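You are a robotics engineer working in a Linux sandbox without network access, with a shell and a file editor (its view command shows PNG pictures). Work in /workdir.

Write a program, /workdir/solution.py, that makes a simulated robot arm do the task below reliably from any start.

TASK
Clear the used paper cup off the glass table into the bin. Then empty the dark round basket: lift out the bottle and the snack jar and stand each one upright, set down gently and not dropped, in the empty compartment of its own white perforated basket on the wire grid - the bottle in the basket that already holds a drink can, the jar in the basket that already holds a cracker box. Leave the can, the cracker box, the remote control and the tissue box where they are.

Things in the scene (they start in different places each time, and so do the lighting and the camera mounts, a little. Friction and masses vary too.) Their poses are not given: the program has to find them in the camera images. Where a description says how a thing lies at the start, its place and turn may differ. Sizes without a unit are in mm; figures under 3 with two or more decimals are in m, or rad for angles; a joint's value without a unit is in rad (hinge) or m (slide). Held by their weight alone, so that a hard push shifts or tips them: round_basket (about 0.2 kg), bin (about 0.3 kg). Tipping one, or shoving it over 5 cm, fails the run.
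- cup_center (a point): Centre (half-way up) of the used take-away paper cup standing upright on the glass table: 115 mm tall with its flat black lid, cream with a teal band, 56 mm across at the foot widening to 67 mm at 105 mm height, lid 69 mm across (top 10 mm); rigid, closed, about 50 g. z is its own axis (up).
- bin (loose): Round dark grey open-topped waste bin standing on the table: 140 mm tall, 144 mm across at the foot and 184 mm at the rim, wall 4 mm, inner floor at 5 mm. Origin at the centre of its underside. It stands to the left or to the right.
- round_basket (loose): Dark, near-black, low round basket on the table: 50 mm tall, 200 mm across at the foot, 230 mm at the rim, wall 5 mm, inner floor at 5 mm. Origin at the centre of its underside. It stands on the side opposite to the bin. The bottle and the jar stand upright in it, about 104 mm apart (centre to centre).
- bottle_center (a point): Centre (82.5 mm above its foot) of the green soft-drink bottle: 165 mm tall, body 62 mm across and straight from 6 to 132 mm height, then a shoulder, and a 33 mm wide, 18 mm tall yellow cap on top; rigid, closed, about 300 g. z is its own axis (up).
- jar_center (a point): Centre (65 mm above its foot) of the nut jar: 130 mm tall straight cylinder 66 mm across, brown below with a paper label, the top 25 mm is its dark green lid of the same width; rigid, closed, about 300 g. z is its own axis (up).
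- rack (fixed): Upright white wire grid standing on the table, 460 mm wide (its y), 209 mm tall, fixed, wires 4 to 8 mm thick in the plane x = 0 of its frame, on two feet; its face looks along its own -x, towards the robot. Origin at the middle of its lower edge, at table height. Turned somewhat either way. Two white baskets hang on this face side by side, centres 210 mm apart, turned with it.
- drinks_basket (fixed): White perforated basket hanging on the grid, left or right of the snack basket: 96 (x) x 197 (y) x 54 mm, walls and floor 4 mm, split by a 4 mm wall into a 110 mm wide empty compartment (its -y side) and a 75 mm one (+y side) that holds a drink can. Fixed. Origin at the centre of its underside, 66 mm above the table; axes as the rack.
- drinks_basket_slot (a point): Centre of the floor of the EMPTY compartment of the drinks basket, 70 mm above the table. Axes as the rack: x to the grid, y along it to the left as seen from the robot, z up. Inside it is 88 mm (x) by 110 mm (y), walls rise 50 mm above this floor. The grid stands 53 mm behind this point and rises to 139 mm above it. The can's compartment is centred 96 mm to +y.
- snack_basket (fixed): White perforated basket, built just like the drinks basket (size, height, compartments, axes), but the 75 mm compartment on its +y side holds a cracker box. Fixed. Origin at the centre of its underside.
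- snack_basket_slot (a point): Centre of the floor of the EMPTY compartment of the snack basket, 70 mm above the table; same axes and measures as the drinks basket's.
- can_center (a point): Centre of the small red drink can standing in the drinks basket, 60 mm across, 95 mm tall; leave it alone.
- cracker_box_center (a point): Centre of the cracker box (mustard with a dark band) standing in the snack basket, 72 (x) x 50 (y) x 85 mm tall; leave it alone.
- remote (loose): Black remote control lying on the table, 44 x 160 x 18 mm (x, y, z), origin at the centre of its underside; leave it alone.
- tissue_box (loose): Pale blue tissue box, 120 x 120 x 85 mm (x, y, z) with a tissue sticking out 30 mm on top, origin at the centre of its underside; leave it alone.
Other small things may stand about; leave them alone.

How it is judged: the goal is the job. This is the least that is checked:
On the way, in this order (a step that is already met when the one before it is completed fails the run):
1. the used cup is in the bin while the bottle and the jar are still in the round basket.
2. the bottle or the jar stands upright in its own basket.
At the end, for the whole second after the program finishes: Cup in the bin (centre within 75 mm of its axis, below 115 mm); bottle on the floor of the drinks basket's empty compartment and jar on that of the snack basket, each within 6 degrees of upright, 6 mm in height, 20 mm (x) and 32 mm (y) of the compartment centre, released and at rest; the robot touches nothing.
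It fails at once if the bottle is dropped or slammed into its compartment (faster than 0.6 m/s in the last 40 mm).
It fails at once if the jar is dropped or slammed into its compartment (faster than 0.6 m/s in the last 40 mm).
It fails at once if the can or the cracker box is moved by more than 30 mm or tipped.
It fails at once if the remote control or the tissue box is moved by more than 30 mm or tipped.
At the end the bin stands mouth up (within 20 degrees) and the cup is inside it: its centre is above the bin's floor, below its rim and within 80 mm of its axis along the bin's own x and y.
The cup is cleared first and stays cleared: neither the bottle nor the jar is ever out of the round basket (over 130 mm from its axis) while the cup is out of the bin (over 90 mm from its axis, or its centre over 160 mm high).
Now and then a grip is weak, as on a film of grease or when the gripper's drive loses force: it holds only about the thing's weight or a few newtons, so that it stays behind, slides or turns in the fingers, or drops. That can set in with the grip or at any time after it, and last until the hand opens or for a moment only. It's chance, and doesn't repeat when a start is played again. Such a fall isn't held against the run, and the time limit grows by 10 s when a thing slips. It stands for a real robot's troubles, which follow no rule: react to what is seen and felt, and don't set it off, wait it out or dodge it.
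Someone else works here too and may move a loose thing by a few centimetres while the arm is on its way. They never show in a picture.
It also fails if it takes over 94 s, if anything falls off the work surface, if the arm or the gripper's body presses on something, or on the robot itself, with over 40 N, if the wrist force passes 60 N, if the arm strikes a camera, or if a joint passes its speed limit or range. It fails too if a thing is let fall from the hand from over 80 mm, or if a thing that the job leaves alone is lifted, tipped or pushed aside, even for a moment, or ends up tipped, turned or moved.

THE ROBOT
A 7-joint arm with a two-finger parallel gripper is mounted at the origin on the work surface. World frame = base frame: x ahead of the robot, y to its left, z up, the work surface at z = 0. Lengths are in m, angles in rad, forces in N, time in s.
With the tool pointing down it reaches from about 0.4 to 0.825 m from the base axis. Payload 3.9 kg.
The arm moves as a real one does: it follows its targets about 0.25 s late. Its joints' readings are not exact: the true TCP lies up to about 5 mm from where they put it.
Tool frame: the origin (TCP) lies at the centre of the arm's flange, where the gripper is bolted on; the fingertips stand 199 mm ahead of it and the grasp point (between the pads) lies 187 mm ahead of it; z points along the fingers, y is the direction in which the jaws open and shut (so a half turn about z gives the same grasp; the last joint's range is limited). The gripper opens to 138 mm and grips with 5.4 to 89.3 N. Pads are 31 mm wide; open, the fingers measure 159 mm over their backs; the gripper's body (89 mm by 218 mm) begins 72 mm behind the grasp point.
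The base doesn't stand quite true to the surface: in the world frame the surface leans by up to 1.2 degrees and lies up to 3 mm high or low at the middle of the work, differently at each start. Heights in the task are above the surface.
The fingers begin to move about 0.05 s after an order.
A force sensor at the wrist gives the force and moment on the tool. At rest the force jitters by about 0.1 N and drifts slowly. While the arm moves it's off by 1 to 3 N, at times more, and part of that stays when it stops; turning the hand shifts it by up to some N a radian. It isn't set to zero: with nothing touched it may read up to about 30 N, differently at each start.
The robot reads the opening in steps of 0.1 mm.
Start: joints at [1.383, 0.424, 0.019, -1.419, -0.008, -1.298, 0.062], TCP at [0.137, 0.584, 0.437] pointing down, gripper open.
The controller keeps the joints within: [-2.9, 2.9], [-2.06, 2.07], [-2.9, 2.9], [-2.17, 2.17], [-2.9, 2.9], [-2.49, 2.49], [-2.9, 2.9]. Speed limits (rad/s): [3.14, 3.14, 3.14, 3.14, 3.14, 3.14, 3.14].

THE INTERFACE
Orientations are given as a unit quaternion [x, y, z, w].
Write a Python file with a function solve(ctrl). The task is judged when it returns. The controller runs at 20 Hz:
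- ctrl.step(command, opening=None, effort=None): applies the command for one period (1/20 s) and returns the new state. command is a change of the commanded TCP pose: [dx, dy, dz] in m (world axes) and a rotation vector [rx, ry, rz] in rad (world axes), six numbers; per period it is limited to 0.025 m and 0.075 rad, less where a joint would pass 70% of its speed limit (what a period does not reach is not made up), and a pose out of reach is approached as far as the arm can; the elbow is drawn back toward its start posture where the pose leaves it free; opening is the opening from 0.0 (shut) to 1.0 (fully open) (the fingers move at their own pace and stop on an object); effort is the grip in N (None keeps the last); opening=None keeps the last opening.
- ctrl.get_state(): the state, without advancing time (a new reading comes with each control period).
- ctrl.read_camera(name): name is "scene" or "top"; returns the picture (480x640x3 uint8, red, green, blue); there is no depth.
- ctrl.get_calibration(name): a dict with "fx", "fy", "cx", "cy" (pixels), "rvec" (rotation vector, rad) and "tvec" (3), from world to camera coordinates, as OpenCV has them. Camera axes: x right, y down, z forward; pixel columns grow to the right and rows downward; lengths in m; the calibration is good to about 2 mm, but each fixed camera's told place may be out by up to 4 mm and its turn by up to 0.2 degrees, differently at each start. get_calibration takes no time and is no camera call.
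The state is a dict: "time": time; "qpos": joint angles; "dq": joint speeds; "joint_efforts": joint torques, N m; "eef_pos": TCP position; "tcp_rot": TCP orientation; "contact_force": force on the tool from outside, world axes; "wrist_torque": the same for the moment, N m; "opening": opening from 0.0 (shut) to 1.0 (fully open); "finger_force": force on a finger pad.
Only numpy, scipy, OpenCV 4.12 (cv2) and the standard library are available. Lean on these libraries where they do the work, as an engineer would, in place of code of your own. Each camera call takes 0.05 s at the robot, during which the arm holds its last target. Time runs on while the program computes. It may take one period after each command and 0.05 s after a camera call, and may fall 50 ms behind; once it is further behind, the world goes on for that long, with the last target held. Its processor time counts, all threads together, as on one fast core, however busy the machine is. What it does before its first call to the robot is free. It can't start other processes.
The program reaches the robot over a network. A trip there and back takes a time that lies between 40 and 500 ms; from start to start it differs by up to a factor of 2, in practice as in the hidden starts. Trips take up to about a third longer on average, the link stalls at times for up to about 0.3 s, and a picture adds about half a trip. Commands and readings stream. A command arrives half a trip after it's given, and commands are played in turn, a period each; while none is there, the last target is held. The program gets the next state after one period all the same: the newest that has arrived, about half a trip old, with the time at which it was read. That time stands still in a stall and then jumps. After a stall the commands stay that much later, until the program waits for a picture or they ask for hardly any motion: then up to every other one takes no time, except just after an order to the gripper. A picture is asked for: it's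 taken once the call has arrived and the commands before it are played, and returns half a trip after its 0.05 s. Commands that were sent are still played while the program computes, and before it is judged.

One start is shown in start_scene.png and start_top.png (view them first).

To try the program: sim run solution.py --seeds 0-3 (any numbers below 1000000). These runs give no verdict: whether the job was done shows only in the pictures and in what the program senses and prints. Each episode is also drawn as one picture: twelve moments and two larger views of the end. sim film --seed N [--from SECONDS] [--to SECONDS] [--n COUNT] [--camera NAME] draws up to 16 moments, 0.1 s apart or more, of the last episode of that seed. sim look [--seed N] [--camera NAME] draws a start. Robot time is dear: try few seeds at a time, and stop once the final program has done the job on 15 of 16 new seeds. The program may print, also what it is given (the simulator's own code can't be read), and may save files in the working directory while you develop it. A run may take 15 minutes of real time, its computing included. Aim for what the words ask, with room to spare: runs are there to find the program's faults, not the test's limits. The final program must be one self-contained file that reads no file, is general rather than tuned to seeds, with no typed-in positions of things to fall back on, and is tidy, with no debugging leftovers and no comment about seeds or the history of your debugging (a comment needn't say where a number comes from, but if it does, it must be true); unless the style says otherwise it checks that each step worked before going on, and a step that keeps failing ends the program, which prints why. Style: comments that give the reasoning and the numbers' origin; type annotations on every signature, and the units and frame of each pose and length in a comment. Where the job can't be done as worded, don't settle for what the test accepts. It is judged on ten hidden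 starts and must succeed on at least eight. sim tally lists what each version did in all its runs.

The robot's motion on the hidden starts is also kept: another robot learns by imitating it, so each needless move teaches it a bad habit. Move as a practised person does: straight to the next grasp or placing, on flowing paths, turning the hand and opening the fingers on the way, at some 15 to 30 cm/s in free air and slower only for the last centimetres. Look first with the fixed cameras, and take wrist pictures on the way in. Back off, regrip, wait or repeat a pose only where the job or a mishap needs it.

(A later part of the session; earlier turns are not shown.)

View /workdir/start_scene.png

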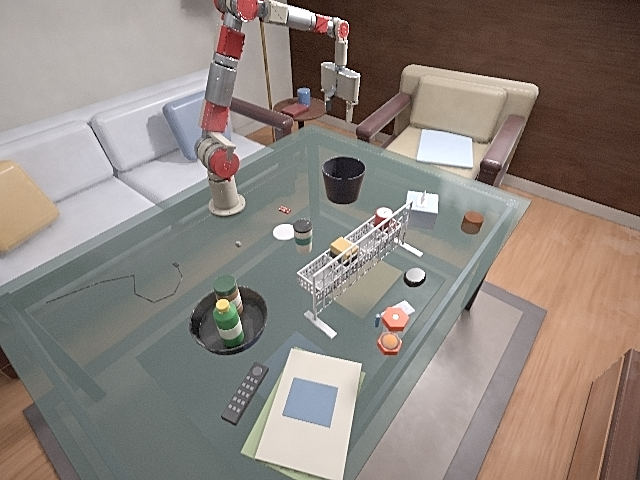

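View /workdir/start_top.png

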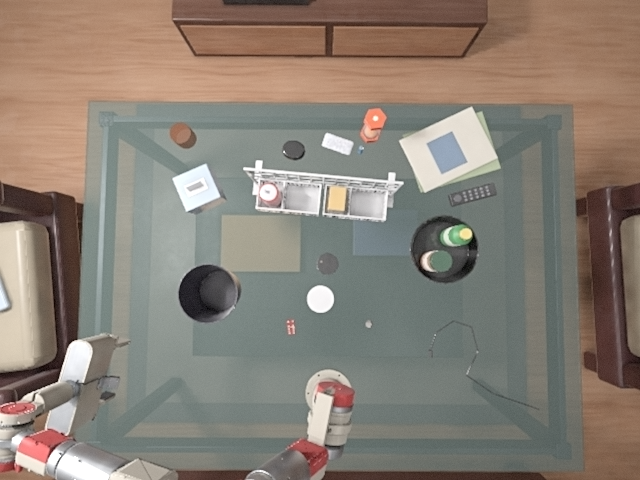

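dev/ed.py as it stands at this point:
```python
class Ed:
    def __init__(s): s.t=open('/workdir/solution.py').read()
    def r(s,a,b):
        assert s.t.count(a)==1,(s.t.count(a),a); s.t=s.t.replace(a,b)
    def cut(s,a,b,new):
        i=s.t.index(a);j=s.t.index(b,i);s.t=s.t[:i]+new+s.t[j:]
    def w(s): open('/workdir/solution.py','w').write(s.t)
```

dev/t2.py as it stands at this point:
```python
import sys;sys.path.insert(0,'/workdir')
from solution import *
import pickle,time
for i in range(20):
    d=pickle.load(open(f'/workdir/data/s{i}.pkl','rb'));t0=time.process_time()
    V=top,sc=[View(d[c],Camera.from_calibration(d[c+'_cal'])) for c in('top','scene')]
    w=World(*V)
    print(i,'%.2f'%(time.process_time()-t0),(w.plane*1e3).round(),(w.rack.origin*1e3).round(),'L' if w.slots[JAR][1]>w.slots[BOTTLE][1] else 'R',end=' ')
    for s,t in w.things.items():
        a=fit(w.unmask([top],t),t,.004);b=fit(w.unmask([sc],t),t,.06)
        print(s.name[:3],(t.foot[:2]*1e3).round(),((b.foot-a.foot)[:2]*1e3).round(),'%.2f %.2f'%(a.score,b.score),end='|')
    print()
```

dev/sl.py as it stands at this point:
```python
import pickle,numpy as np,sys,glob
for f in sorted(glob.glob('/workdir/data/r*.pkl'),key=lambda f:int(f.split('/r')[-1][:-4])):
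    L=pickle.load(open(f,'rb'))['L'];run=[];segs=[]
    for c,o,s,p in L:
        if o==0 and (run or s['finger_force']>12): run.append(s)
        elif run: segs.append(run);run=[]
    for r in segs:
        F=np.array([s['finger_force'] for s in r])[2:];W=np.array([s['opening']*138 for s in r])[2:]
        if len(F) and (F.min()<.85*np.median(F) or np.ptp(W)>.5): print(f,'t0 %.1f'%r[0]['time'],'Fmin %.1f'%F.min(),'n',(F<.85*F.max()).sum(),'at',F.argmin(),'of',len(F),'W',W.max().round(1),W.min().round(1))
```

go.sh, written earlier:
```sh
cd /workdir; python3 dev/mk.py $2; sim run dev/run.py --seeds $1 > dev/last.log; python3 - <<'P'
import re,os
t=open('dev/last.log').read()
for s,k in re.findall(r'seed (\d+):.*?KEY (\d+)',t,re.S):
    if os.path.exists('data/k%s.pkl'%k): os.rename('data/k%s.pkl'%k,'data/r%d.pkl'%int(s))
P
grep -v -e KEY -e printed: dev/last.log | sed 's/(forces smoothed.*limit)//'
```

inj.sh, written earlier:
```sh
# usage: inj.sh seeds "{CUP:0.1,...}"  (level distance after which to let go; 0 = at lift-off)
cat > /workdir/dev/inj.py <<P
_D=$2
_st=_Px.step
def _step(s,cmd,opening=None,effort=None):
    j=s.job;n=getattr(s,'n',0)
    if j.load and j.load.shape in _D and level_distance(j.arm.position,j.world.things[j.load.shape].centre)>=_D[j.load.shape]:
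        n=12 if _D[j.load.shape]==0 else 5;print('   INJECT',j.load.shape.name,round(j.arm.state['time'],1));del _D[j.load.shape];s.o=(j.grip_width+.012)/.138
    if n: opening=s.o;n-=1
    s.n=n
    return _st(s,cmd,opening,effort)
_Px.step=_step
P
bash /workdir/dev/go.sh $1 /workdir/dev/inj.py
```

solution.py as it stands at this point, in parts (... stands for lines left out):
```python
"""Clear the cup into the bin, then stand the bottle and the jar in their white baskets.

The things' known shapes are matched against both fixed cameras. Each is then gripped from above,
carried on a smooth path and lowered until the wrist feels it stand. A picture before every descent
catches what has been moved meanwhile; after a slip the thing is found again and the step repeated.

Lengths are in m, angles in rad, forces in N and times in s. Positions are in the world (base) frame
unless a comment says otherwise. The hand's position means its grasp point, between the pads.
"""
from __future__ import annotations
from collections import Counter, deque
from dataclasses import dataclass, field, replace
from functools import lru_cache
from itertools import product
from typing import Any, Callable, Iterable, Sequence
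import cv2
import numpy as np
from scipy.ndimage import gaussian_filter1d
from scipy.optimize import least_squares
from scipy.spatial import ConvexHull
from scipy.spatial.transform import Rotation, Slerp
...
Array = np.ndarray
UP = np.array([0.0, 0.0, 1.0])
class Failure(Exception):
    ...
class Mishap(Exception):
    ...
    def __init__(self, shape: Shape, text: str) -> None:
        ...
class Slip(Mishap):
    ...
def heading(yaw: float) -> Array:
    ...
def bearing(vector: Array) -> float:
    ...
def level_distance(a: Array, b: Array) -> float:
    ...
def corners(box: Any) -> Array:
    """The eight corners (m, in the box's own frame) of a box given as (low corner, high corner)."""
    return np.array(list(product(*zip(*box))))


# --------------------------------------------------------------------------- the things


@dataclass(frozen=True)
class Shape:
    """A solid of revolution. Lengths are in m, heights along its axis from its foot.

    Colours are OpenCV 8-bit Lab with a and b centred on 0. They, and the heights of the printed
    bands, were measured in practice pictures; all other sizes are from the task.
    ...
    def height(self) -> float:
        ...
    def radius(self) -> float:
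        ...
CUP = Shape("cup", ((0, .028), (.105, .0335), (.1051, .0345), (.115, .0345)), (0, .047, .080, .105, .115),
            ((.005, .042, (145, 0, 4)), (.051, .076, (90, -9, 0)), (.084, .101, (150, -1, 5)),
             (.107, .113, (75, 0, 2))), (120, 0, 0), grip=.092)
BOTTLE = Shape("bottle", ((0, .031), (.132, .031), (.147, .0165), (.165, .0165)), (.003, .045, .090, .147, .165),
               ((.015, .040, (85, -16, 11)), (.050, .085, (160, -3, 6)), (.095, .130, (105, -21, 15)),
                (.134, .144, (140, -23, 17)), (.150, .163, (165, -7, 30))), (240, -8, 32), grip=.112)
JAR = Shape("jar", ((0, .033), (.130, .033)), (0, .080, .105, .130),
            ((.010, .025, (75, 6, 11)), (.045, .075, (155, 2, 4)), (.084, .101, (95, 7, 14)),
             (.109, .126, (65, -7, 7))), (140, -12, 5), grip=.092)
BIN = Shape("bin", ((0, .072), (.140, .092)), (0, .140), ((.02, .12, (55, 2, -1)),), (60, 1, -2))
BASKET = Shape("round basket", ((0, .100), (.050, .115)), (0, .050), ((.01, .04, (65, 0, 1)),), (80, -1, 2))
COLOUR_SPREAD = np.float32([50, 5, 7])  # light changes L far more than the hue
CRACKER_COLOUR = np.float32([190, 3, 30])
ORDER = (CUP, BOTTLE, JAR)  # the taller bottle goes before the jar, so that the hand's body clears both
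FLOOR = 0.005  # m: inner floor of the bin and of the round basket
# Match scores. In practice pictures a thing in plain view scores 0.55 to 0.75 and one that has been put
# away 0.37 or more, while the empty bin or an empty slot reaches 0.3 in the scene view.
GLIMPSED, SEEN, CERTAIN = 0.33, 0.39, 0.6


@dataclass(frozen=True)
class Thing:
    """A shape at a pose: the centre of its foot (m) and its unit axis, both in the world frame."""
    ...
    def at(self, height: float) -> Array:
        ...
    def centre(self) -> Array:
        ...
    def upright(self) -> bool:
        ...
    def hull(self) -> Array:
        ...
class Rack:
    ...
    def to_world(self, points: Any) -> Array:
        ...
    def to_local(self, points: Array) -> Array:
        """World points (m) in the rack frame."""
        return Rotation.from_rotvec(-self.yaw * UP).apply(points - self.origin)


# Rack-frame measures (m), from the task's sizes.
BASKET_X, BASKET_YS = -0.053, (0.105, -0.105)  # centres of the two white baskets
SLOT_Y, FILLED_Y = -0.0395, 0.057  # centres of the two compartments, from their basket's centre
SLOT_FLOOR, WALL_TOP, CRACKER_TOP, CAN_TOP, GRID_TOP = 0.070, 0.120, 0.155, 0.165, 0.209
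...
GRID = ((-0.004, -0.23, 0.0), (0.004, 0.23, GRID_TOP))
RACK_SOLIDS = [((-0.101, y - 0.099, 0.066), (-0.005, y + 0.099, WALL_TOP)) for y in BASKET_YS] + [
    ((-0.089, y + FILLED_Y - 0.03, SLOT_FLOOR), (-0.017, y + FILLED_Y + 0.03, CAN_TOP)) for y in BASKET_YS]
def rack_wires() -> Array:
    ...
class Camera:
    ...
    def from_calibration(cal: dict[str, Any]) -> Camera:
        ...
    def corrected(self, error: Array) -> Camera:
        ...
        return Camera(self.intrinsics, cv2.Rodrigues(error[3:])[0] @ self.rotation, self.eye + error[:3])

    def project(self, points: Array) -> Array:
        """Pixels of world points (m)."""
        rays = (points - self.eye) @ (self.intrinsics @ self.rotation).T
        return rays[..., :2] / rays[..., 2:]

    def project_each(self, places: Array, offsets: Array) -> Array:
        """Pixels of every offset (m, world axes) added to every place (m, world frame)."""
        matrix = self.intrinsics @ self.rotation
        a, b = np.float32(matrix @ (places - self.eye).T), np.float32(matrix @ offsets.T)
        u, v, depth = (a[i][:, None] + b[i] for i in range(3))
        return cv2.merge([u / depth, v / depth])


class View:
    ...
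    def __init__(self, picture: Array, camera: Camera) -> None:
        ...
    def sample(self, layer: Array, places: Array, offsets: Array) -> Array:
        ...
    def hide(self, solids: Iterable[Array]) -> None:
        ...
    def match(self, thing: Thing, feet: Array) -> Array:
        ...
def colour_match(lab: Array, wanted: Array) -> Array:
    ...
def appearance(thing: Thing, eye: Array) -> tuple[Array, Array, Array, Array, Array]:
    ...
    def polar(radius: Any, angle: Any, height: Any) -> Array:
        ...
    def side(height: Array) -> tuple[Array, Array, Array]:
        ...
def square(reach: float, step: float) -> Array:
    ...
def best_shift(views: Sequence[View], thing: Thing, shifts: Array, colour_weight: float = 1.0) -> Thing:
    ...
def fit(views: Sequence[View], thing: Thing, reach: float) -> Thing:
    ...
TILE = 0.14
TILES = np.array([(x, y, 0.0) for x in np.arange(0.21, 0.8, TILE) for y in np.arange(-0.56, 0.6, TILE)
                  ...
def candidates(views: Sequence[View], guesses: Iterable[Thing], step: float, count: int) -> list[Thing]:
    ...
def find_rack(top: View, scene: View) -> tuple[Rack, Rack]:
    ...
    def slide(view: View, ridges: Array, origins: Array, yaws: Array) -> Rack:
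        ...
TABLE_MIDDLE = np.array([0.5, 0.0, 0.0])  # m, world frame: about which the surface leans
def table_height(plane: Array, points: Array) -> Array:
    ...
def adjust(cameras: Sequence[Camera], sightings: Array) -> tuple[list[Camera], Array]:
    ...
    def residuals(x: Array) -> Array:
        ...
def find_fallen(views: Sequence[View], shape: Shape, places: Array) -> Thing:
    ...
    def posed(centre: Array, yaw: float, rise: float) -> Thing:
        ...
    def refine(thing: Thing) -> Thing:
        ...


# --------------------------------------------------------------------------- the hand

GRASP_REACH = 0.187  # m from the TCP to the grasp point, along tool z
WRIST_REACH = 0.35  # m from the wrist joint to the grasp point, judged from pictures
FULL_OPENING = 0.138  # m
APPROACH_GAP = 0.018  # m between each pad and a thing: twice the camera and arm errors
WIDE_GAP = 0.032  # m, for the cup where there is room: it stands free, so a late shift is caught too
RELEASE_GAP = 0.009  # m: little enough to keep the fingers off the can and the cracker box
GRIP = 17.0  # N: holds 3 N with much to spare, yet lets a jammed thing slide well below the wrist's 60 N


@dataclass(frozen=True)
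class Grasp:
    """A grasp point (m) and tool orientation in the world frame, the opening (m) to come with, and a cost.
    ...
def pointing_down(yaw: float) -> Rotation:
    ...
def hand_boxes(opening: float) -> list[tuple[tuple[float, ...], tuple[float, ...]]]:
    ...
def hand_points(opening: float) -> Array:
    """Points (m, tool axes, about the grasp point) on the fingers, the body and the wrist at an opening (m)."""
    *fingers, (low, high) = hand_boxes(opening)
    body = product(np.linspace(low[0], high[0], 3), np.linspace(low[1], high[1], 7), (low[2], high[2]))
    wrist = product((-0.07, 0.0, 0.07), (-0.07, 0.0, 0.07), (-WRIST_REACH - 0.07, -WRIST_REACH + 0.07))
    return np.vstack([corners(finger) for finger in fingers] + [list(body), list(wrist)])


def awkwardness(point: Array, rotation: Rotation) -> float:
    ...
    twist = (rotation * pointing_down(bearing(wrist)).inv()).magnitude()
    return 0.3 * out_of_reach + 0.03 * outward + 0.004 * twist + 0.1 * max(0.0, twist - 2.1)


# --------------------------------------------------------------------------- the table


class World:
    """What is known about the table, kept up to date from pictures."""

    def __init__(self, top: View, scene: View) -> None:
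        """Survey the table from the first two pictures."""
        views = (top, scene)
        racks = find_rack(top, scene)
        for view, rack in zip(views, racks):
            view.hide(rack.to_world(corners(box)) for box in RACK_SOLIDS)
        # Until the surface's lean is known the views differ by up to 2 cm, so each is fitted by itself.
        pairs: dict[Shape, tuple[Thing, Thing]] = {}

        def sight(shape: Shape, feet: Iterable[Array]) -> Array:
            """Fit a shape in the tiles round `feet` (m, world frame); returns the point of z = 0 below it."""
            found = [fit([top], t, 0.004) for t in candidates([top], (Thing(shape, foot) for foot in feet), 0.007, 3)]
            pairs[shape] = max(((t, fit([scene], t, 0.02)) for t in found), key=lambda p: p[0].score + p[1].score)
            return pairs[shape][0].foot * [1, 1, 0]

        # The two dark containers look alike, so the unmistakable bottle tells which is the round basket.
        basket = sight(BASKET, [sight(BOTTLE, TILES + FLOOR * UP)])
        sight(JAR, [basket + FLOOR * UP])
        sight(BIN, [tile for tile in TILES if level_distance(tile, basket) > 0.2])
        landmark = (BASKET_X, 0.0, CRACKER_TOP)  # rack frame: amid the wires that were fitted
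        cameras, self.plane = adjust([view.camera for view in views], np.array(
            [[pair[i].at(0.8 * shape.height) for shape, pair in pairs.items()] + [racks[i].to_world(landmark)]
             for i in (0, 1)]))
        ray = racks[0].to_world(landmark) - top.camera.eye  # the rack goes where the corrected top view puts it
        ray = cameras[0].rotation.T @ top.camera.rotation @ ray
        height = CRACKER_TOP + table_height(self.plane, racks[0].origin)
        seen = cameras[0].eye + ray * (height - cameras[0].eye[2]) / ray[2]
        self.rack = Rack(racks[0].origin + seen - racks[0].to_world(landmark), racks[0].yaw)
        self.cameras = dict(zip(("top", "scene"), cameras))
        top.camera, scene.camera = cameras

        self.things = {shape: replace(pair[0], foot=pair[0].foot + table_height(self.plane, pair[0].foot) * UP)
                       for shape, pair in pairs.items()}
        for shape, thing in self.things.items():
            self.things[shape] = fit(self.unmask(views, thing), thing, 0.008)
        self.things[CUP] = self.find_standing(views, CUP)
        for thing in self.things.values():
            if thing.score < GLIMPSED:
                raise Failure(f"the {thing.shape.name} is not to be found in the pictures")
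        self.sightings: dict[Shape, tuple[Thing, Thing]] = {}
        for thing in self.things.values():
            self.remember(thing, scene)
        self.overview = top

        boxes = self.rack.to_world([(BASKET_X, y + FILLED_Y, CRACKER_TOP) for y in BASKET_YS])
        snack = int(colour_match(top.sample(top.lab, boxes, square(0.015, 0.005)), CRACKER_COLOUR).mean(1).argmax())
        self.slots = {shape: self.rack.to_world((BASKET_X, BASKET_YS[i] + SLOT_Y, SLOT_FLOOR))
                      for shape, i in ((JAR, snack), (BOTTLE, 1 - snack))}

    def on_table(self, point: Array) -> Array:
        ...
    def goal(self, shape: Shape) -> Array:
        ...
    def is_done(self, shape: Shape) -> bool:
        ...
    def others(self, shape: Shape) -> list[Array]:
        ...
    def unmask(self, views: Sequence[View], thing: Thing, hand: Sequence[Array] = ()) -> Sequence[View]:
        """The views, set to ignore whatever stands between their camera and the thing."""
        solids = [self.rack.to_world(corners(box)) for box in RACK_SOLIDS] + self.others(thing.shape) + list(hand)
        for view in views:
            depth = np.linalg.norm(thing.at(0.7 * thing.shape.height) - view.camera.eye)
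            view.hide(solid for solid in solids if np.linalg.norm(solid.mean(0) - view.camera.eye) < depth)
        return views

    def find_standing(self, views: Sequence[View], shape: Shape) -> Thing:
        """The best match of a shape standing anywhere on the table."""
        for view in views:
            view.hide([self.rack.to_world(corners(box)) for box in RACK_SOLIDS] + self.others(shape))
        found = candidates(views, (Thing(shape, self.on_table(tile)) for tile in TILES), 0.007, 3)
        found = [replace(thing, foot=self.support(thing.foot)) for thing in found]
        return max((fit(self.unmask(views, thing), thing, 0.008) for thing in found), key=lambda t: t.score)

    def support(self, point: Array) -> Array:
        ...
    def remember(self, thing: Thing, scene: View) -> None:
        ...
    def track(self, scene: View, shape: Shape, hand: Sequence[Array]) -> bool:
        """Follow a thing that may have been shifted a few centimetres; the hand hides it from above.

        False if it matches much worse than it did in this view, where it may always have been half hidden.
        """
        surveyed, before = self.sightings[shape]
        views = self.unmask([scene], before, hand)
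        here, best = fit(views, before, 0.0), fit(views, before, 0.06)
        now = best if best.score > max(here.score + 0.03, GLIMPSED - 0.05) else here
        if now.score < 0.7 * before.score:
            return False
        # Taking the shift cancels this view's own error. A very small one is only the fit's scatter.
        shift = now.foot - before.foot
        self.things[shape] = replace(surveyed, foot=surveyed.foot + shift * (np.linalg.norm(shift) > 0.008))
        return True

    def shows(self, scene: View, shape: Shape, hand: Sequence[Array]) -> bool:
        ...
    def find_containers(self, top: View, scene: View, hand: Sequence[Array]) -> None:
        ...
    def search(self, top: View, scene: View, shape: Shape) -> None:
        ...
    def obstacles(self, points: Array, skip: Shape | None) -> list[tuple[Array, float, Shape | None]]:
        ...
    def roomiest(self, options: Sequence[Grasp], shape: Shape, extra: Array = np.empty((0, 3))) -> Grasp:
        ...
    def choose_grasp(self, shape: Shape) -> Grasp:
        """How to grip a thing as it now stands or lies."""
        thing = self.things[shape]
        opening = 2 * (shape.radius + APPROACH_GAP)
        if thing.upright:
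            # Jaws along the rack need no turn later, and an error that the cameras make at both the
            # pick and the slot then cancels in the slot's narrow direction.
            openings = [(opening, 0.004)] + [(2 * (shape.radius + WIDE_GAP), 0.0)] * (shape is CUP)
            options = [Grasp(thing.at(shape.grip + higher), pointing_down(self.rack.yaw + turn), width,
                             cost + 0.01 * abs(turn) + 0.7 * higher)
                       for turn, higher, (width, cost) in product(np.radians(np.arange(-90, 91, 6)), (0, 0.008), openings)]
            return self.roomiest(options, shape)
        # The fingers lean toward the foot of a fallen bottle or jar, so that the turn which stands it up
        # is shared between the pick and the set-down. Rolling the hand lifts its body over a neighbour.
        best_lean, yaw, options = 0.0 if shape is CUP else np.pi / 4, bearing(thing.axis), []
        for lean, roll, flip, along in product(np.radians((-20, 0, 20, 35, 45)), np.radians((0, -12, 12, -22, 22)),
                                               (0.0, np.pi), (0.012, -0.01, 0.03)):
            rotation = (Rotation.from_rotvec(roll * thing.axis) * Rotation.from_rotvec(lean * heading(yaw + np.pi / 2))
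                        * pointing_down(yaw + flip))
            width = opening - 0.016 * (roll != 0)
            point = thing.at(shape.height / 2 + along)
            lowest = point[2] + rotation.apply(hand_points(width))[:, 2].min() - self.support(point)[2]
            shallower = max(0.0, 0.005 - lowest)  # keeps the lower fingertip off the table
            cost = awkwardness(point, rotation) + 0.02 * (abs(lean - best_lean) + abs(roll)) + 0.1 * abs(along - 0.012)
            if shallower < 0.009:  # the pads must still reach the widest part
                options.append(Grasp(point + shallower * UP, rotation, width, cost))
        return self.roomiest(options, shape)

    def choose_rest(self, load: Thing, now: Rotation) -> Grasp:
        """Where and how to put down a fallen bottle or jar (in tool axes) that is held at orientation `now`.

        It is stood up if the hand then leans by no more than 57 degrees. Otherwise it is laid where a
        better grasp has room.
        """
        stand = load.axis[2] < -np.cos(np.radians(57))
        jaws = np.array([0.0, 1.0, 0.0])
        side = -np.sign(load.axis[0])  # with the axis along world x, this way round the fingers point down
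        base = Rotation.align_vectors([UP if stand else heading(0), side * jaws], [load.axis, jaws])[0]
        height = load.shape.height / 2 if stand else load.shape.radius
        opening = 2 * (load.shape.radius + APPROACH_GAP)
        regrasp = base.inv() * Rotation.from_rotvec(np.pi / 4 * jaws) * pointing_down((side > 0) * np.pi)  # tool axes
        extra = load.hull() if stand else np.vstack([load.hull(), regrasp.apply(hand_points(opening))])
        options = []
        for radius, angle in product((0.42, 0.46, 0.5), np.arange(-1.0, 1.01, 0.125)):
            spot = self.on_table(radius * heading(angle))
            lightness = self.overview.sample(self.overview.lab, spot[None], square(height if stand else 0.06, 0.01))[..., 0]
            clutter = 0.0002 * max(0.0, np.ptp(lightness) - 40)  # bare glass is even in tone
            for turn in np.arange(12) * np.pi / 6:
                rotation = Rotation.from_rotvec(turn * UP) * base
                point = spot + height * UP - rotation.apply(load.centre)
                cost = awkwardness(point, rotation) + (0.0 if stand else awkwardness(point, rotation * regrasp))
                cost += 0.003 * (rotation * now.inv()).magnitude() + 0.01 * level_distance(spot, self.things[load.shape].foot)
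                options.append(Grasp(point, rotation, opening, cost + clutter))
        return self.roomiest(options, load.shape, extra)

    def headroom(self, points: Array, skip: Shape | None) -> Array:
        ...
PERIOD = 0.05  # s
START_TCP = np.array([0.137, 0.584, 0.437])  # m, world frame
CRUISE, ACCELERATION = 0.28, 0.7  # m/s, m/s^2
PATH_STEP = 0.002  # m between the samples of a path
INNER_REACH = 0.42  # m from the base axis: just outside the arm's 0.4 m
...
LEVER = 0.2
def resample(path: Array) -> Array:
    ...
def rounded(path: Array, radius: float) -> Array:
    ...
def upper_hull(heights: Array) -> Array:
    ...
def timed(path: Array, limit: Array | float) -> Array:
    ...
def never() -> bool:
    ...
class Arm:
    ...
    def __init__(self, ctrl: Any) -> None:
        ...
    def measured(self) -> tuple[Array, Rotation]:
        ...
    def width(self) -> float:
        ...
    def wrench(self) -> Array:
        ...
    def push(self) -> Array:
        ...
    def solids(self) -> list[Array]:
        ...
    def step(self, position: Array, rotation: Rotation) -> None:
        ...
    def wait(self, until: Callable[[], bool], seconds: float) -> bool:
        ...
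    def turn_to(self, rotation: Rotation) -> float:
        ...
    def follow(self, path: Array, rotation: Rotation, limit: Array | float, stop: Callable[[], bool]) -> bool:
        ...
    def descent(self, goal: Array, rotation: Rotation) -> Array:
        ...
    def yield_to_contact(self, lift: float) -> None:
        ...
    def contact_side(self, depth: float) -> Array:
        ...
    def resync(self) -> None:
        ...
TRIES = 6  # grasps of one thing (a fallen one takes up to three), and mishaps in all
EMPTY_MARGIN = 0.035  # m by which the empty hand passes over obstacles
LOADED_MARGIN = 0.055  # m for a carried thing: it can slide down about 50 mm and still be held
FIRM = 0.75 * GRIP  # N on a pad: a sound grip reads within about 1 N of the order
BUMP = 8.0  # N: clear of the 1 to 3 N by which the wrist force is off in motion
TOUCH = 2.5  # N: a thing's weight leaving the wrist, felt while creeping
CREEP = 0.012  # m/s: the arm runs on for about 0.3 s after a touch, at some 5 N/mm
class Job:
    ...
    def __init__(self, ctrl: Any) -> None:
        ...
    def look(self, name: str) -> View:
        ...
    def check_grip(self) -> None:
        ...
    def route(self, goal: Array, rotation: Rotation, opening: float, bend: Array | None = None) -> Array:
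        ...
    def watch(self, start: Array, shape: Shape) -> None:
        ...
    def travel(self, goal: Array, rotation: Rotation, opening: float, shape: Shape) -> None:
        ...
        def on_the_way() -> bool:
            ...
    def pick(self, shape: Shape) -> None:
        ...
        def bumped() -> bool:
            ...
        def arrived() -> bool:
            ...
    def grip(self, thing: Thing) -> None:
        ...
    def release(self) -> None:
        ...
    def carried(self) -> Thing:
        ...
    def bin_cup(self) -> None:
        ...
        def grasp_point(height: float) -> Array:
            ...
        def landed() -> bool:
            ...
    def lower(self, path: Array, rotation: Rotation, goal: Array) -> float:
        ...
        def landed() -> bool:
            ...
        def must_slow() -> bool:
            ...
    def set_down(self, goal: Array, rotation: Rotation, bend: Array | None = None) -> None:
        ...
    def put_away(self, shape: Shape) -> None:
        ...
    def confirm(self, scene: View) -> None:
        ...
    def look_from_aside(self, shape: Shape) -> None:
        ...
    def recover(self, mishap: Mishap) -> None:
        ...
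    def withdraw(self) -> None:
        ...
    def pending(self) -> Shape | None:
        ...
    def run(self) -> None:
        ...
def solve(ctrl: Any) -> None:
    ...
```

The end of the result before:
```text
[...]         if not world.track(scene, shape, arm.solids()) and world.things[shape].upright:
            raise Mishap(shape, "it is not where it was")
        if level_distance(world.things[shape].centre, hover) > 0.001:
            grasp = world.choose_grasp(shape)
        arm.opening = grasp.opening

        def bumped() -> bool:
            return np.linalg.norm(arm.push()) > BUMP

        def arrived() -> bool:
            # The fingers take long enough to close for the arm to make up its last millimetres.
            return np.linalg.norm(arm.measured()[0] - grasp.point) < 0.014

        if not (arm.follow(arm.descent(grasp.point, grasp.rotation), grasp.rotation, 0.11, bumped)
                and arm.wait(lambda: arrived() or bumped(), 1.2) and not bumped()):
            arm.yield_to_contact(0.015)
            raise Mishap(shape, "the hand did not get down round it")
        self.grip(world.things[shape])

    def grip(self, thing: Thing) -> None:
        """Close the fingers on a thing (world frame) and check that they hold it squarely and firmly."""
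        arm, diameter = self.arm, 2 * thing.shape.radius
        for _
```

```bash
cd /workdir/dev; python3 - <<'E'
from ed import *
e=Ed()
e.cut("The things' known shapes","Lengths are in m",'''The things' known shapes are matched against both fixed cameras. Each thing is gripped from above and
carried on a smooth path; the bottle and the jar are lowered until the wrist feels them stand. A picture
before each grasp, and one above the bin, catch what has been moved meanwhile. After a slip the thing
is found again, stood up if it has fallen, and the step repeated.

''')
e.r("bands, were measured in practice pictures","bands, were estimated from practice pictures")
e.r('''scores 0.55 to 0.75 and one that has been put
# away 0.37 or more, while the empty bin or an empty slot reaches 0.3 in the scene view.''','''scores about 0.5 to 0.75 and one that has been
# put away about 0.4 or more, while the empty bin or an empty slot reaches 0.3 in the scene view.''')
e.r("a thing: twice the camera and arm errors","a thing: about twice the camera and arm errors")
e.r("WIDE_GAP = 0.032  # m, for the cup where there is room: it stands free, so a late shift is caught too\n","")
e.r("            openings = [(opening, 0.004)] + [(2 * (shape.radius + WIDE_GAP), 0.0)] * (shape is CUP)\n","""            # Round the free-standing cup the fingers stay wide open if there is room, in case of a late shift.
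            openings = [(FULL_OPENING, 0.0), (opening, 0.004)] if shape is CUP else [(opening, 0.0)]
            turns = np.radians(np.arange(-90, 91, 6))
""")
e.r("product(np.radians(np.arange(-90, 91, 6)), (0, 0.008), openings)","product(turns, (0, 0.008), openings)")
e.r("np.linspace(low[0], high[0], 3), np.linspace(low[1], high[1], 7)","np.linspace(low[0], high[0], 5), np.linspace(low[1], high[1], 9)")
e.r('''        shift = now.foot - before.foot
        self.things[shape] = replace(surveyed, foot=surveyed.foot + shift * (np.linalg.norm(shift) > 0.008))
''','''        moved = min(level_distance(now.foot, before.foot), level_distance(now.foot, surveyed.foot)) > 0.008
        self.things[shape] = replace(surveyed, foot=surveyed.foot + now.foot - before.foot) if moved else surveyed
''')
e.cut("class World:","        self.things = {shape: replace(pair[0]",'''def sight_separately(top: View, scene: View) -> dict[Shape, tuple[Thing, Thing]]:
    """The bottle, the jar and both containers as each view places them, taking the surface as z = 0.

    Until the surface's lean is known the views differ by up to 2 cm, so each is fitted by itself.
    """
    pairs: dict[Shape, tuple[Thing, Thing]] = {}

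    def sight(shape: Shape, feet: Iterable[Array]) -> Array:
        """Fit a shape in the tiles round `feet` (m, world frame); returns the point of z = 0 below it."""
        found = [fit([top], t, 0.004) for t in candidates([top], (Thing(shape, foot) for foot in feet), 0.007, 3)]
        pairs[shape] = max(((t, fit([scene], t, 0.02)) for t in found), key=lambda p: p[0].score + p[1].score)
        return pairs[shape][0].foot * [1, 1, 0]

    # The two dark containers look alike, so the unmistakable bottle tells which is the round basket.
    basket = sight(BASKET, [sight(BOTTLE, TILES + FLOOR * UP)])
    sight(JAR, [basket + FLOOR * UP])
    sight(BIN, [tile for tile in TILES if level_distance(tile, basket) > 0.2])
    return pairs


class World:
    """What is known about the table, kept up to date from pictures."""

    def __init__(self, top: View, scene: View) -> None:
        """Survey the table from the first two pictures."""
        views = (top, scene)
        racks = find_rack(top, scene)
        for view, rack in zip(views, racks):
            view.hide(rack.solids())
        pairs = sight_separately(top, scene)
        marks = [rack.to_world((BASKET_X, 0.0, CRACKER_TOP)) for rack in racks]  # amid the fitted wires
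        cameras, self.plane = adjust([view.camera for view in views], np.array(
            [[pair[i].at(0.8 * shape.height) for shape, pair in pairs.items()] + [marks[i]] for i in (0, 1)]))
        mark = cameras[0].unproject(top.camera.project(marks[0]), CRACKER_TOP + table_height(self.plane, marks[0]))
        self.rack = Rack(racks[0].origin + mark - marks[0], racks[0].yaw)
        self.cameras = dict(zip(("top", "scene"), cameras))
        top.camera, scene.camera = cameras

''')
e.r('''    def project_each(''','''    def unproject(self, pixel: Array, z: float) -> Array:
        """The world point (m) at world height `z` (m) that shows at a pixel."""
        ray = np.linalg.solve(self.intrinsics @ self.rotation, np.append(pixel, 1))
        return self.eye + ray * (z - self.eye[2]) / ray[2]

    def project_each(''')
e.r('''apply(points - self.origin)
''','''apply(points - self.origin)

    def solids(self) -> list[Array]:
        """The corners (m, world frame) of the parts that cannot be seen through."""
        return [self.to_world(corners(box)) for box in RACK_SOLIDS]
''')
e.t=e.t.replace("[self.rack.to_world(corners(box)) for box in RACK_SOLIDS]","self.rack.solids()")
e.r('''        self.sightings: dict[Shape, tuple[Thing, Thing]] = {}
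''','''        self.sightings: dict[Shape, tuple[Thing, Thing]] = {}  # by both cameras, and by the scene camera alone
''')
e.r("        self.overview = top\n","        self.overview = top  # shows where the table is bare\n")
e.r('''        boxes = self.rack.to_world([(BASKET_X, y + FILLED_Y''','''        # The snack basket is the one whose filled compartment is the more mustard-coloured.
        boxes = self.rack.to_world([(BASKET_X, y + FILLED_Y''')
e.w()
E
awk 'length>120{print FNR": "$0}' ../solution.py; sed -n '/    def grip(self/,$p' ../solution.py
```

```text
365:         scores = np.array([view.sample(ridges, origins, Rack(np.zeros(3), yaw).to_world(wires)).mean(1) for yaw in yaws])
369:     top_ridges, scene_ridges = (cv2.morphologyEx(v.lab[..., 0], cv2.MORPH_TOPHAT, np.ones((5, 5))) for v in (top, scene))
377:     aside = slide(scene, cv2.GaussianBlur(scene_ridges, (0, 0), 0.7), rack.origin + square(0.02, 0.002), rack.yaw + 2 * fine)
461:     fingers = [((-0.0155, side * opening / 2, -0.072), (0.0155, side * (opening / 2 + 0.0105), 0.012)) for side in (1, -1)]
707:             lightness = self.overview.sample(self.overview.lab, spot[None], square(height if stand else 0.06, 0.01))[..., 0]
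713:                 cost += 0.003 * (rotation * now.inv()).magnitude() + 0.01 * level_distance(spot, self.things[load.shape].foot)
    def grip(self, thing: Thing) -> None:
        """Close the fingers on a thing (world frame) and check that they hold it squarely and firmly."""
        arm, diameter = self.arm, 2 * thing.shape.radius
        for _ in range(3):
            arm.opening = 0.0
            firm = arm.wait(lambda: arm.state["finger_force"] > FIRM and arm.width < diameter + 0.002, 1.2)
            if abs(arm.width - diameter) > (0.005 if thing.upright else 0.01):
                raise Mishap(thing.shape, f"the fingers closed to {arm.width * 1000:.0f} mm, not squarely on it")
            if firm:
                break
            print(f"{arm.state['time']:.1f} s, {thing.shape.name}: the grip is weak")
            arm.opening = diameter + 2 * APPROACH_GAP
            arm.wait(lambda: arm.width > diameter + APPROACH_GAP, 1.0)
        else:
            raise Failure(f"the fingers do not hold the {thing.shape.name} firmly")
        position, rotation = arm.measured()
        foot, axis = rotation.inv().apply([thing.foot - position, thing.axis]) * [1, 0, 1]  # the jaws centre it in y
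        self.load = replace(thing, foot=foot, axis=axis / np.linalg.norm(axis))
        self.grip_width, self.slid = arm.width, False

    def release(self) -> None:
        """Open the fingers just clear of the load."""
        self.arm.opening = 2 * (self.load.shape.radius + RELEASE_GAP)
        self.load = None

    def carried(self) -> Thing:
        """The load in the world frame, as the arm's last reading puts it."""
        position, rotation = self.arm.measured()
        return replace(self.load, foot=position + rotation.apply(self.load.foot), axis=rotation.apply(self.load.axis))

    def bin_cup(self) -> None:
        """Carry the cup to the bin, see whether the bin has been moved, and let go just above its floor."""
        arm, world = self.arm, self.world
        rotation = pointing_down(bearing(arm.rotation.apply([1, 0, 0])))  # the bin is round: no turn is needed
        lowest = rotation.apply(self.load.hull())[:, 2].min()

        def grasp_point(height: float) -> Array:
            """Where (m, world frame) the hand holds the cup centred in the bin, `height` (m) above its floor."""
            level = world.goal(CUP) - rotation.apply(self.load.centre) * [1, 1, 0]
            return level + max(height - lowest, 0.085) * UP  # the hand's body stays 22 mm above the rim

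        def landed() -> bool:
            self.check_grip()
            return arm.push()[2] > BUMP

        self.travel(grasp_point(BIN.height + 0.04), rotation, 0.0, CUP)
        if not world.track(self.look("scene"), BIN, arm.solids() + [self.carried().hull()]):
            raise Mishap(CUP, "the bin is not where it was")
        path = arm.descent(grasp_point(0.012), rotation)
        limit = np.interp(path[:, 2] - path[-1, 2], (0.01, 0.05), (0.08, 0.18))
        if not arm.follow(path, rotation, limit, landed) or arm.wait(landed, 0.15):
            arm.yield_to_contact(0.0)
            if arm.position[2] - path[-1, 2] > 0.06:  # higher than a cup that has slid down can land
                raise Mishap(CUP, "it met the bin's rim")
        self.release()
        arm.wait(never, 0.15)  # the fingers are quicker than the arm, so it need not see them open
        world.things[CUP] = Thing(CUP, world.goal(CUP))

    def lower(self, path: Array, rotation: Rotation, goal: Array) -> float:
        """Follow a path that ends below the grasp point `goal` (m, world frame) until the load lands.

        Returns how far (m) above the goal that was.
        """
        arm, start = self.arm, self.arm.position

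        def landed() -> bool:
            position = arm.measured()[0]
            if level_distance(position, goal) > 0.02 or np.linalg.norm(position - start) < 0.01:
                self.watch(start, self.load.shape)
                return False
            self.check_grip()
            return arm.push()[2] > (TOUCH if position[2] - goal[2] < 0.015 else 0.7 * BUMP)

        def must_slow() -> bool:
            return self.slid and level_distance(arm.position, goal) < 0.002 and arm.position[2] - goal[2] < 0.075

        # Moderate from the slot's rim on, so that meeting it is harmless, and creeping at the floor.
        to_go = np.arange(len(path))[::-1] * np.linalg.norm(path[1] - path[0]) - (goal[2] - path[-1, 2])
        limit = np.interp(to_go, (0.007, 0.016, 0.06, 0.11), (CREEP, 0.055, 0.055, CRUISE))
        arm.follow(path, rotation, limit, lambda: landed() or must_slow())
        if self.slid and not landed():  # it may land early: creep all the way
            arm.follow(arm.descent(path[-1, :3], rotation), rotation, 1.5 * CREEP, landed)
        arm.wait(landed, 0.5)  # a weak grip may let it land unfelt: the next picture tells
        return arm.measured()[0][2] - goal[2]

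    def set_down(self, goal: Array, rotation: Rotation, bend: Array | None = None) -> None:
        """Carry the load to a hand pose, by a way curved toward `bend` (m, world frame), and leave it there."""
        arm, shape = self.arm, self.load.shape
        placed = Thing(shape, goal + rotation.apply(self.load.foot), rotation.apply(self.load.axis))
        overrun = 0.016 * UP  # more than the error of the floor's height
        path = self.route(goal - overrun, rotation, 0.0, bend)
        too_early = 0.042  # a slot's rim is 50 mm up; short of that, the load has merely slid down
        for _ in range(3):
            early = self.lower(path, rotation, goal)
            if early < too_early:
                self.release()
                arm.yield_to_contact(0.0)
                arm.wait(never, 0.15)
                self.world.things[shape] = placed
                return
            print(f"{arm.state['time']:.1f} s, {shape.name}: it met a rim")
            arm.yield_to_contact(0.015)
            arm.wait(never, 0.35)
            # The knock pushes it some 5 mm up in the fingers, so the rim would next be met that much lower.
            too_early = min(too_early, early - 0.025)
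            goal = goal - 0.011 * arm.contact_side(GRASP_REACH + self.load.foot[2]) - 0.005 * UP
            path = arm.descent(goal - overrun, rotation)
        raise Failure(f"the {shape.name} keeps meeting a rim")

    def put_away(self, shape: Shape) -> None:
        """Bring a thing to where it belongs; a fallen bottle or jar is only made ready for the next try."""
        world = self.world
        if self.load is None:
            self.pick(shape)
        if shape is CUP:
            self.bin_cup()
        elif world.things[shape].upright:
            # Coming in from the front keeps the load from passing over the can or the cracker box.
            rotation = pointing_down(world.rack.yaw)
            goal = world.goal(shape) - rotation.apply(self.load.foot)
            self.set_down(goal, rotation, bend=goal - 0.14 * heading(world.rack.yaw))
        else:
            rest = world.choose_rest(self.load, self.arm.rotation)
            self.travel(rest.point + 0.05 * UP, rest.rotation, 0.0, shape)
            self.arm.resync()
            self.set_down(rest.point, rest.rotation)
            self.look_from_aside(shape)
            return
        self.unconfirmed = shape

    def confirm(self, scene: View) -> None:
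        """Check in a picture that the thing last put away is really there."""
        shape, self.unconfirmed = self.unconfirmed, None
        if shape and not self.world.shows(scene, shape, self.arm.solids()):
            raise Mishap(shape, "it is not to be seen where it was put")

    def look_from_aside(self, shape: Shape) -> None:
        """Swing the arm to the left, out of both cameras' way, and find the containers and a thing anew."""
        arm = self.arm
        angle = np.clip(bearing(arm.position) + 0.9, 1.0, 1.45)
        self.travel(0.5 * heading(angle) + 0.28 * UP, pointing_down(angle - 0.5), arm.opening, shape)
        arm.resync()
        top, scene = self.look("top"), self.look("scene")
        self.world.find_containers(top, scene, arm.solids())
        if self.load is None:
            self.world.search(top, scene, shape)

    def recover(self, mishap: Mishap) -> None:
        """Get ready to try again. A load that is still held stays in the hand."""
        arm, shape = self.arm, mishap.shape
        thing = self.world.things[shape]
        arm.resync()
        if isinstance(mishap, Slip):
            if arm.width > 0.02 and shape is BOTTLE and thing.upright:
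                # Caught by its neck or cap, 32 to 65 mm higher up: it can still be carried.
                self.load = replace(self.load, foot=np.append(self.load.foot[:2], BOTTLE.grip + 0.043))
                self.grip_width, self.slid = arm.width, True
                return
            self.load = None
        if self.load is None:
            arm.opening = 2 * (shape.radius + APPROACH_GAP)
        # A thing that stayed behind needs no search: the picture before the next grasp checks it.
        if not (isinstance(mishap, Slip) and thing.upright and level_distance(arm.position, thing.foot) < 0.08):
            self.look_from_aside(shape)

    def withdraw(self) -> None:
        """Lift the hand clear of the last thing and check that it stands."""
        arm = self.arm
        if self.unconfirmed:
            arm.follow(arm.descent(arm.position + 0.11 * UP, arm.rotation), arm.rotation, 0.2, never)
            self.confirm(self.look("scene"))

    def pending(self) -> Shape | None:
        """The thing to work on next, if any."""
        return self.load.shape if self.load else next((s for s in ORDER if not self.world.is_done(s)), None)

    def run(self) -> None:
        """Put the three things away in order, recovering from mishaps on the way."""
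        tries: Counter[Shape] = Counter()
        mishap: Mishap | None = None
        for _ in range(TRIES):
            try:
                if mishap:
                    self.recover(mishap)
                while shape := self.pending():
                    tries[shape] += 1
                    if tries[shape] > TRIES:
                        raise Failure(f"the {shape.name} was not put away in {TRIES} tries")
                    self.put_away(shape)
                self.withdraw()
                return
            except Mishap as caught:
                mishap = caught
                print(f"{self.arm.state['time']:.1f} s, {mishap}")
        raise Failure(f"{TRIES} mishaps, the last with the {mishap}")


def solve(ctrl: Any) -> None:
    """Do the job, or print why it had to stop."""
    try:
        Job(ctrl).run()
        print("Done.")
    except Failure as failure:
        print(f"Stopped: {failure}.")
```

```bash
cd /workdir/dev; python3 - <<'E'
from ed import *
e=Ed()
e.r('''        thing = self.world.things[shape]
        arm.resync()
''','''        thing = self.world.things[shape]
        if isinstance(mishap, Slip) and arm.position[2] < arm.measured()[0][2]:
            arm.yield_to_contact(0.01)  # or the closed fingers run on, down onto what they have lost
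        arm.resync()
''')
e.r("        scores = np.array([view.sample(ridges, origins, Rack(np.zeros(3), yaw).to_world(wires)).mean(1) for yaw in yaws])\n","""        turned = (Rotation.from_rotvec(yaw * UP).apply(wires) for yaw in yaws)
        scores = np.array([view.sample(ridges, origins, points).mean(1) for points in turned])
""")
e.r("cv2.MORPH_TOPHAT, np.ones((5, 5))) for v in (top, scene))","cv2.MORPH_TOPHAT, np.ones((5, 5)))\n                                for v in (top, scene))")
e.r("rack.origin + square(0.02, 0.002), rack.yaw + 2 * fine)","rack.origin + square(0.02, 0.002),\n                  rack.yaw + 2 * fine)")
e.r("0.0105), 0.012)) for side in (1, -1)]","0.0105), 0.012))\n               for side in (1, -1)]")
e.r("            lightness = self.overview.sample(self.overview.lab, spot[None], square(height if stand else 0.06, 0.01))[..., 0]\n","            lightness = self.overview.sample(self.overview.lab, spot[None], square(0.06, 0.01))[..., 0]\n")
e.r("            clutter = 0.0002 * max(0.0, np.ptp(lightness) - 40)  # bare glass is even in tone\n","""            spot_cost = 0.0002 * max(0.0, np.ptp(lightness) - 40)  # bare glass is even in tone
            spot_cost += 0.01 * level_distance(spot, self.things[load.shape].foot)
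""")
e.r('''                cost += 0.003 * (rotation * now.inv()).magnitude() + 0.01 * level_distance(spot, self.things[load.shape].foot)
                options.append(Grasp(point, rotation, opening, cost + clutter))''','''                cost += 0.003 * (rotation * now.inv()).magnitude()
                options.append(Grasp(point, rotation, opening, cost + spot_cost))''')
e.w()
E
cd ..; python3 dev/t2.py | cut -c1-45 | head -4; bash dev/go.sh 7 dev/rim.py; sed -i 's/n=12 if/n=10 if/' dev/inj.sh; bash dev/inj.sh 22 "{BOTTLE:0,CUP:0}";  bash dev/inj.sh 5 "{BOTTLE:0.22}"
```

```text
0 0.80 [-5.  5.  1.] [697.  98.   1.] R bot [
1 0.72 [-10.   0.  -1.] [710.  50.  -2.] R bo
2 0.80 [-7.  4.  1.] [716.  34.  -0.] R bot [
3 0.76 [-2.  9.  0.] [695.  66.   0.] L bot [
seed 7: ran (36.26 s, 0.72 s of it while the program computed)
  peaks : {'wrist_N': 31.84, 'joint_speed': 0.22}
    shift [-0.02   0.003 -0.   ]
       landed 9.2 False   landed 52.4 False28.4 s, jar: it met a rim
     side [-0.94  0.33  0.  ]   landed 51.3 False29.8 s, jar: it met a rim
     side [-0.99  0.14  0.  ]   landed 47.7 False31.3 s, jar: it met a rim
     side [ 0.98 -0.22  0.  ]Stopped: the jar keeps meeting a rim.
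    T 31.9
       final cup 0.71 [3.2 1.1]   final bottle 0.57 [13.2 -2.8]   final jar 0.23 [ 7.4 28. ]
seed 7 drawn, picture: /workdir/pics/film_106_7.png
1 run
seed 22: ran (52.83 s, 1.09 s of it while the program computed)
  peaks : {'wrist_N': 26.22, 'joint_speed': 0.2}
       INJECT cup 7.0
    8.1 s, cup: it slipped in the fingers
       track bin True [-9.  9.  0.] 0.71
       INJECT bottle 21.0
    22.0 s, bottle: it slipped in the fingers
       t   search bottle [ 455. -265.   91.] [0. 0. 1.] 0.61
       landed 0.8 False   landed 0.4 FalseDone.
    T 48.9
       final cup 0.75 [-6.6  1.6]   final bottle 0.59 [ 1.9 -2.1]   final jar 0.61 [ 5.1 -4.9]
seed 22 drawn, picture: /workdir/pics/film_107_22.png
1 run
seed 5: ran (81.58 s, 4.3 s of it while the program computed)
  peaks : {'wrist_N': 27.96, 'joint_speed': 0.69}
       INJECT bottle 17.7
    18.5 s, bottle: it slipped in the fingers
       t   search bottle [522. -92.  30.] [0.41 0.91 0.  ] 0.53
       landed 1.1 False   t   search bottle [ 427. -168.   27.] [ 1.   -0.03  0.  ] 0.56
       track bottle False [0. 0. 0.] 0.56
       landed -2.6 False   t   search bottle [ 443. -115.   81.] [0. 0. 1.] 0.61
       landed 2.9 False   landed -0.1 FalseDone.
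    T 77.0
       final cup 0.68 [ 4.4 -5.6]   final bottle 0.59 [ 7.1 -5.6]   final jar 0.63 [ -1.8 -10.6]
seed 5 drawn, picture: /workdir/pics/film_108_5.png
1 run
```

```bash
cd /workdir/dev; python3 - <<'E'
from ed import *
e=Ed()
e.r('''        thing = self.world.things[shape]
        if isinstance(mishap, Slip) and arm.position[2] < arm.measured()[0][2]:
''','''        thing, position, slipped = self.world.things[shape], arm.measured()[0], isinstance(mishap, Slip)
        if slipped and arm.position[2] < position[2]:
''')
e.r("        if isinstance(mishap, Slip):\n            if arm.width","        if slipped:\n            if arm.width")
e.r("if not (isinstance(mishap, Slip) and thing.upright and level_distance(arm.position, thing.foot) < 0.08):","if not (slipped and thing.upright and level_distance(position, thing.foot) < 0.04):")
e.w()
E
cd ..; sed -i 's/n=10 if/n=8 if/' dev/inj.sh; bash dev/inj.sh 22-23 "{BOTTLE:0}"; python3 dev/sl.py | tail -3
```

```text
seed 22: ran (36.93 s, 0.63 s of it while the program computed)
  peaks : {'wrist_N': 23.35, 'joint_speed': 0.2}
       track bin True [-9.  9.  0.] 0.71
       INJECT bottle 15.7
    16.6 s, bottle: it slipped in the fingers
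       landed 13.7 True   landed 0.2 FalseDone.
    T 33.1
       final cup 0.74 [ 3.3 -0.2]   final bottle 0.59 [ 2.7 -0.8]   final jar 0.61 [ 5.8 -3.6]
seed 23: ran (35.44 s, 0.53 s of it while the program computed)
  peaks : {'wrist_N': 11.13, 'joint_speed': 0.24}; upsets: ['cup was moved 27 mm at 3.4 s']
       track cup True [21. 16.  0.] 0.65
       INJECT bottle 14.7
    15.5 s, bottle: it slipped in the fingers
       landed 13.5 True   landed 0.4 FalseDone.
    T 31.8
       final cup 0.78 [6.1 0.5]   final bottle 0.55 [ 3.7 -2.5]   final jar 0.64 [ 1.6 -3.5]
seed 22 drawn, picture: /workdir/pics/film_110_22.png
seed 23 drawn, picture: /workdir/pics/film_110_23.png
2 run
/workdir/data/r15.pkl t0 27.2 Fmin 0.0 n 0 at 0 of 12 W 77.7 1.8
/workdir/data/r16.pkl t0 28.4 Fmin 0.0 n 0 at 0 of 10 W 77.7 10.2
/workdir/data/r18.pkl t0 15.4 Fmin 8.6 n 9 at 8 of 90 W 61.7 61.5
```

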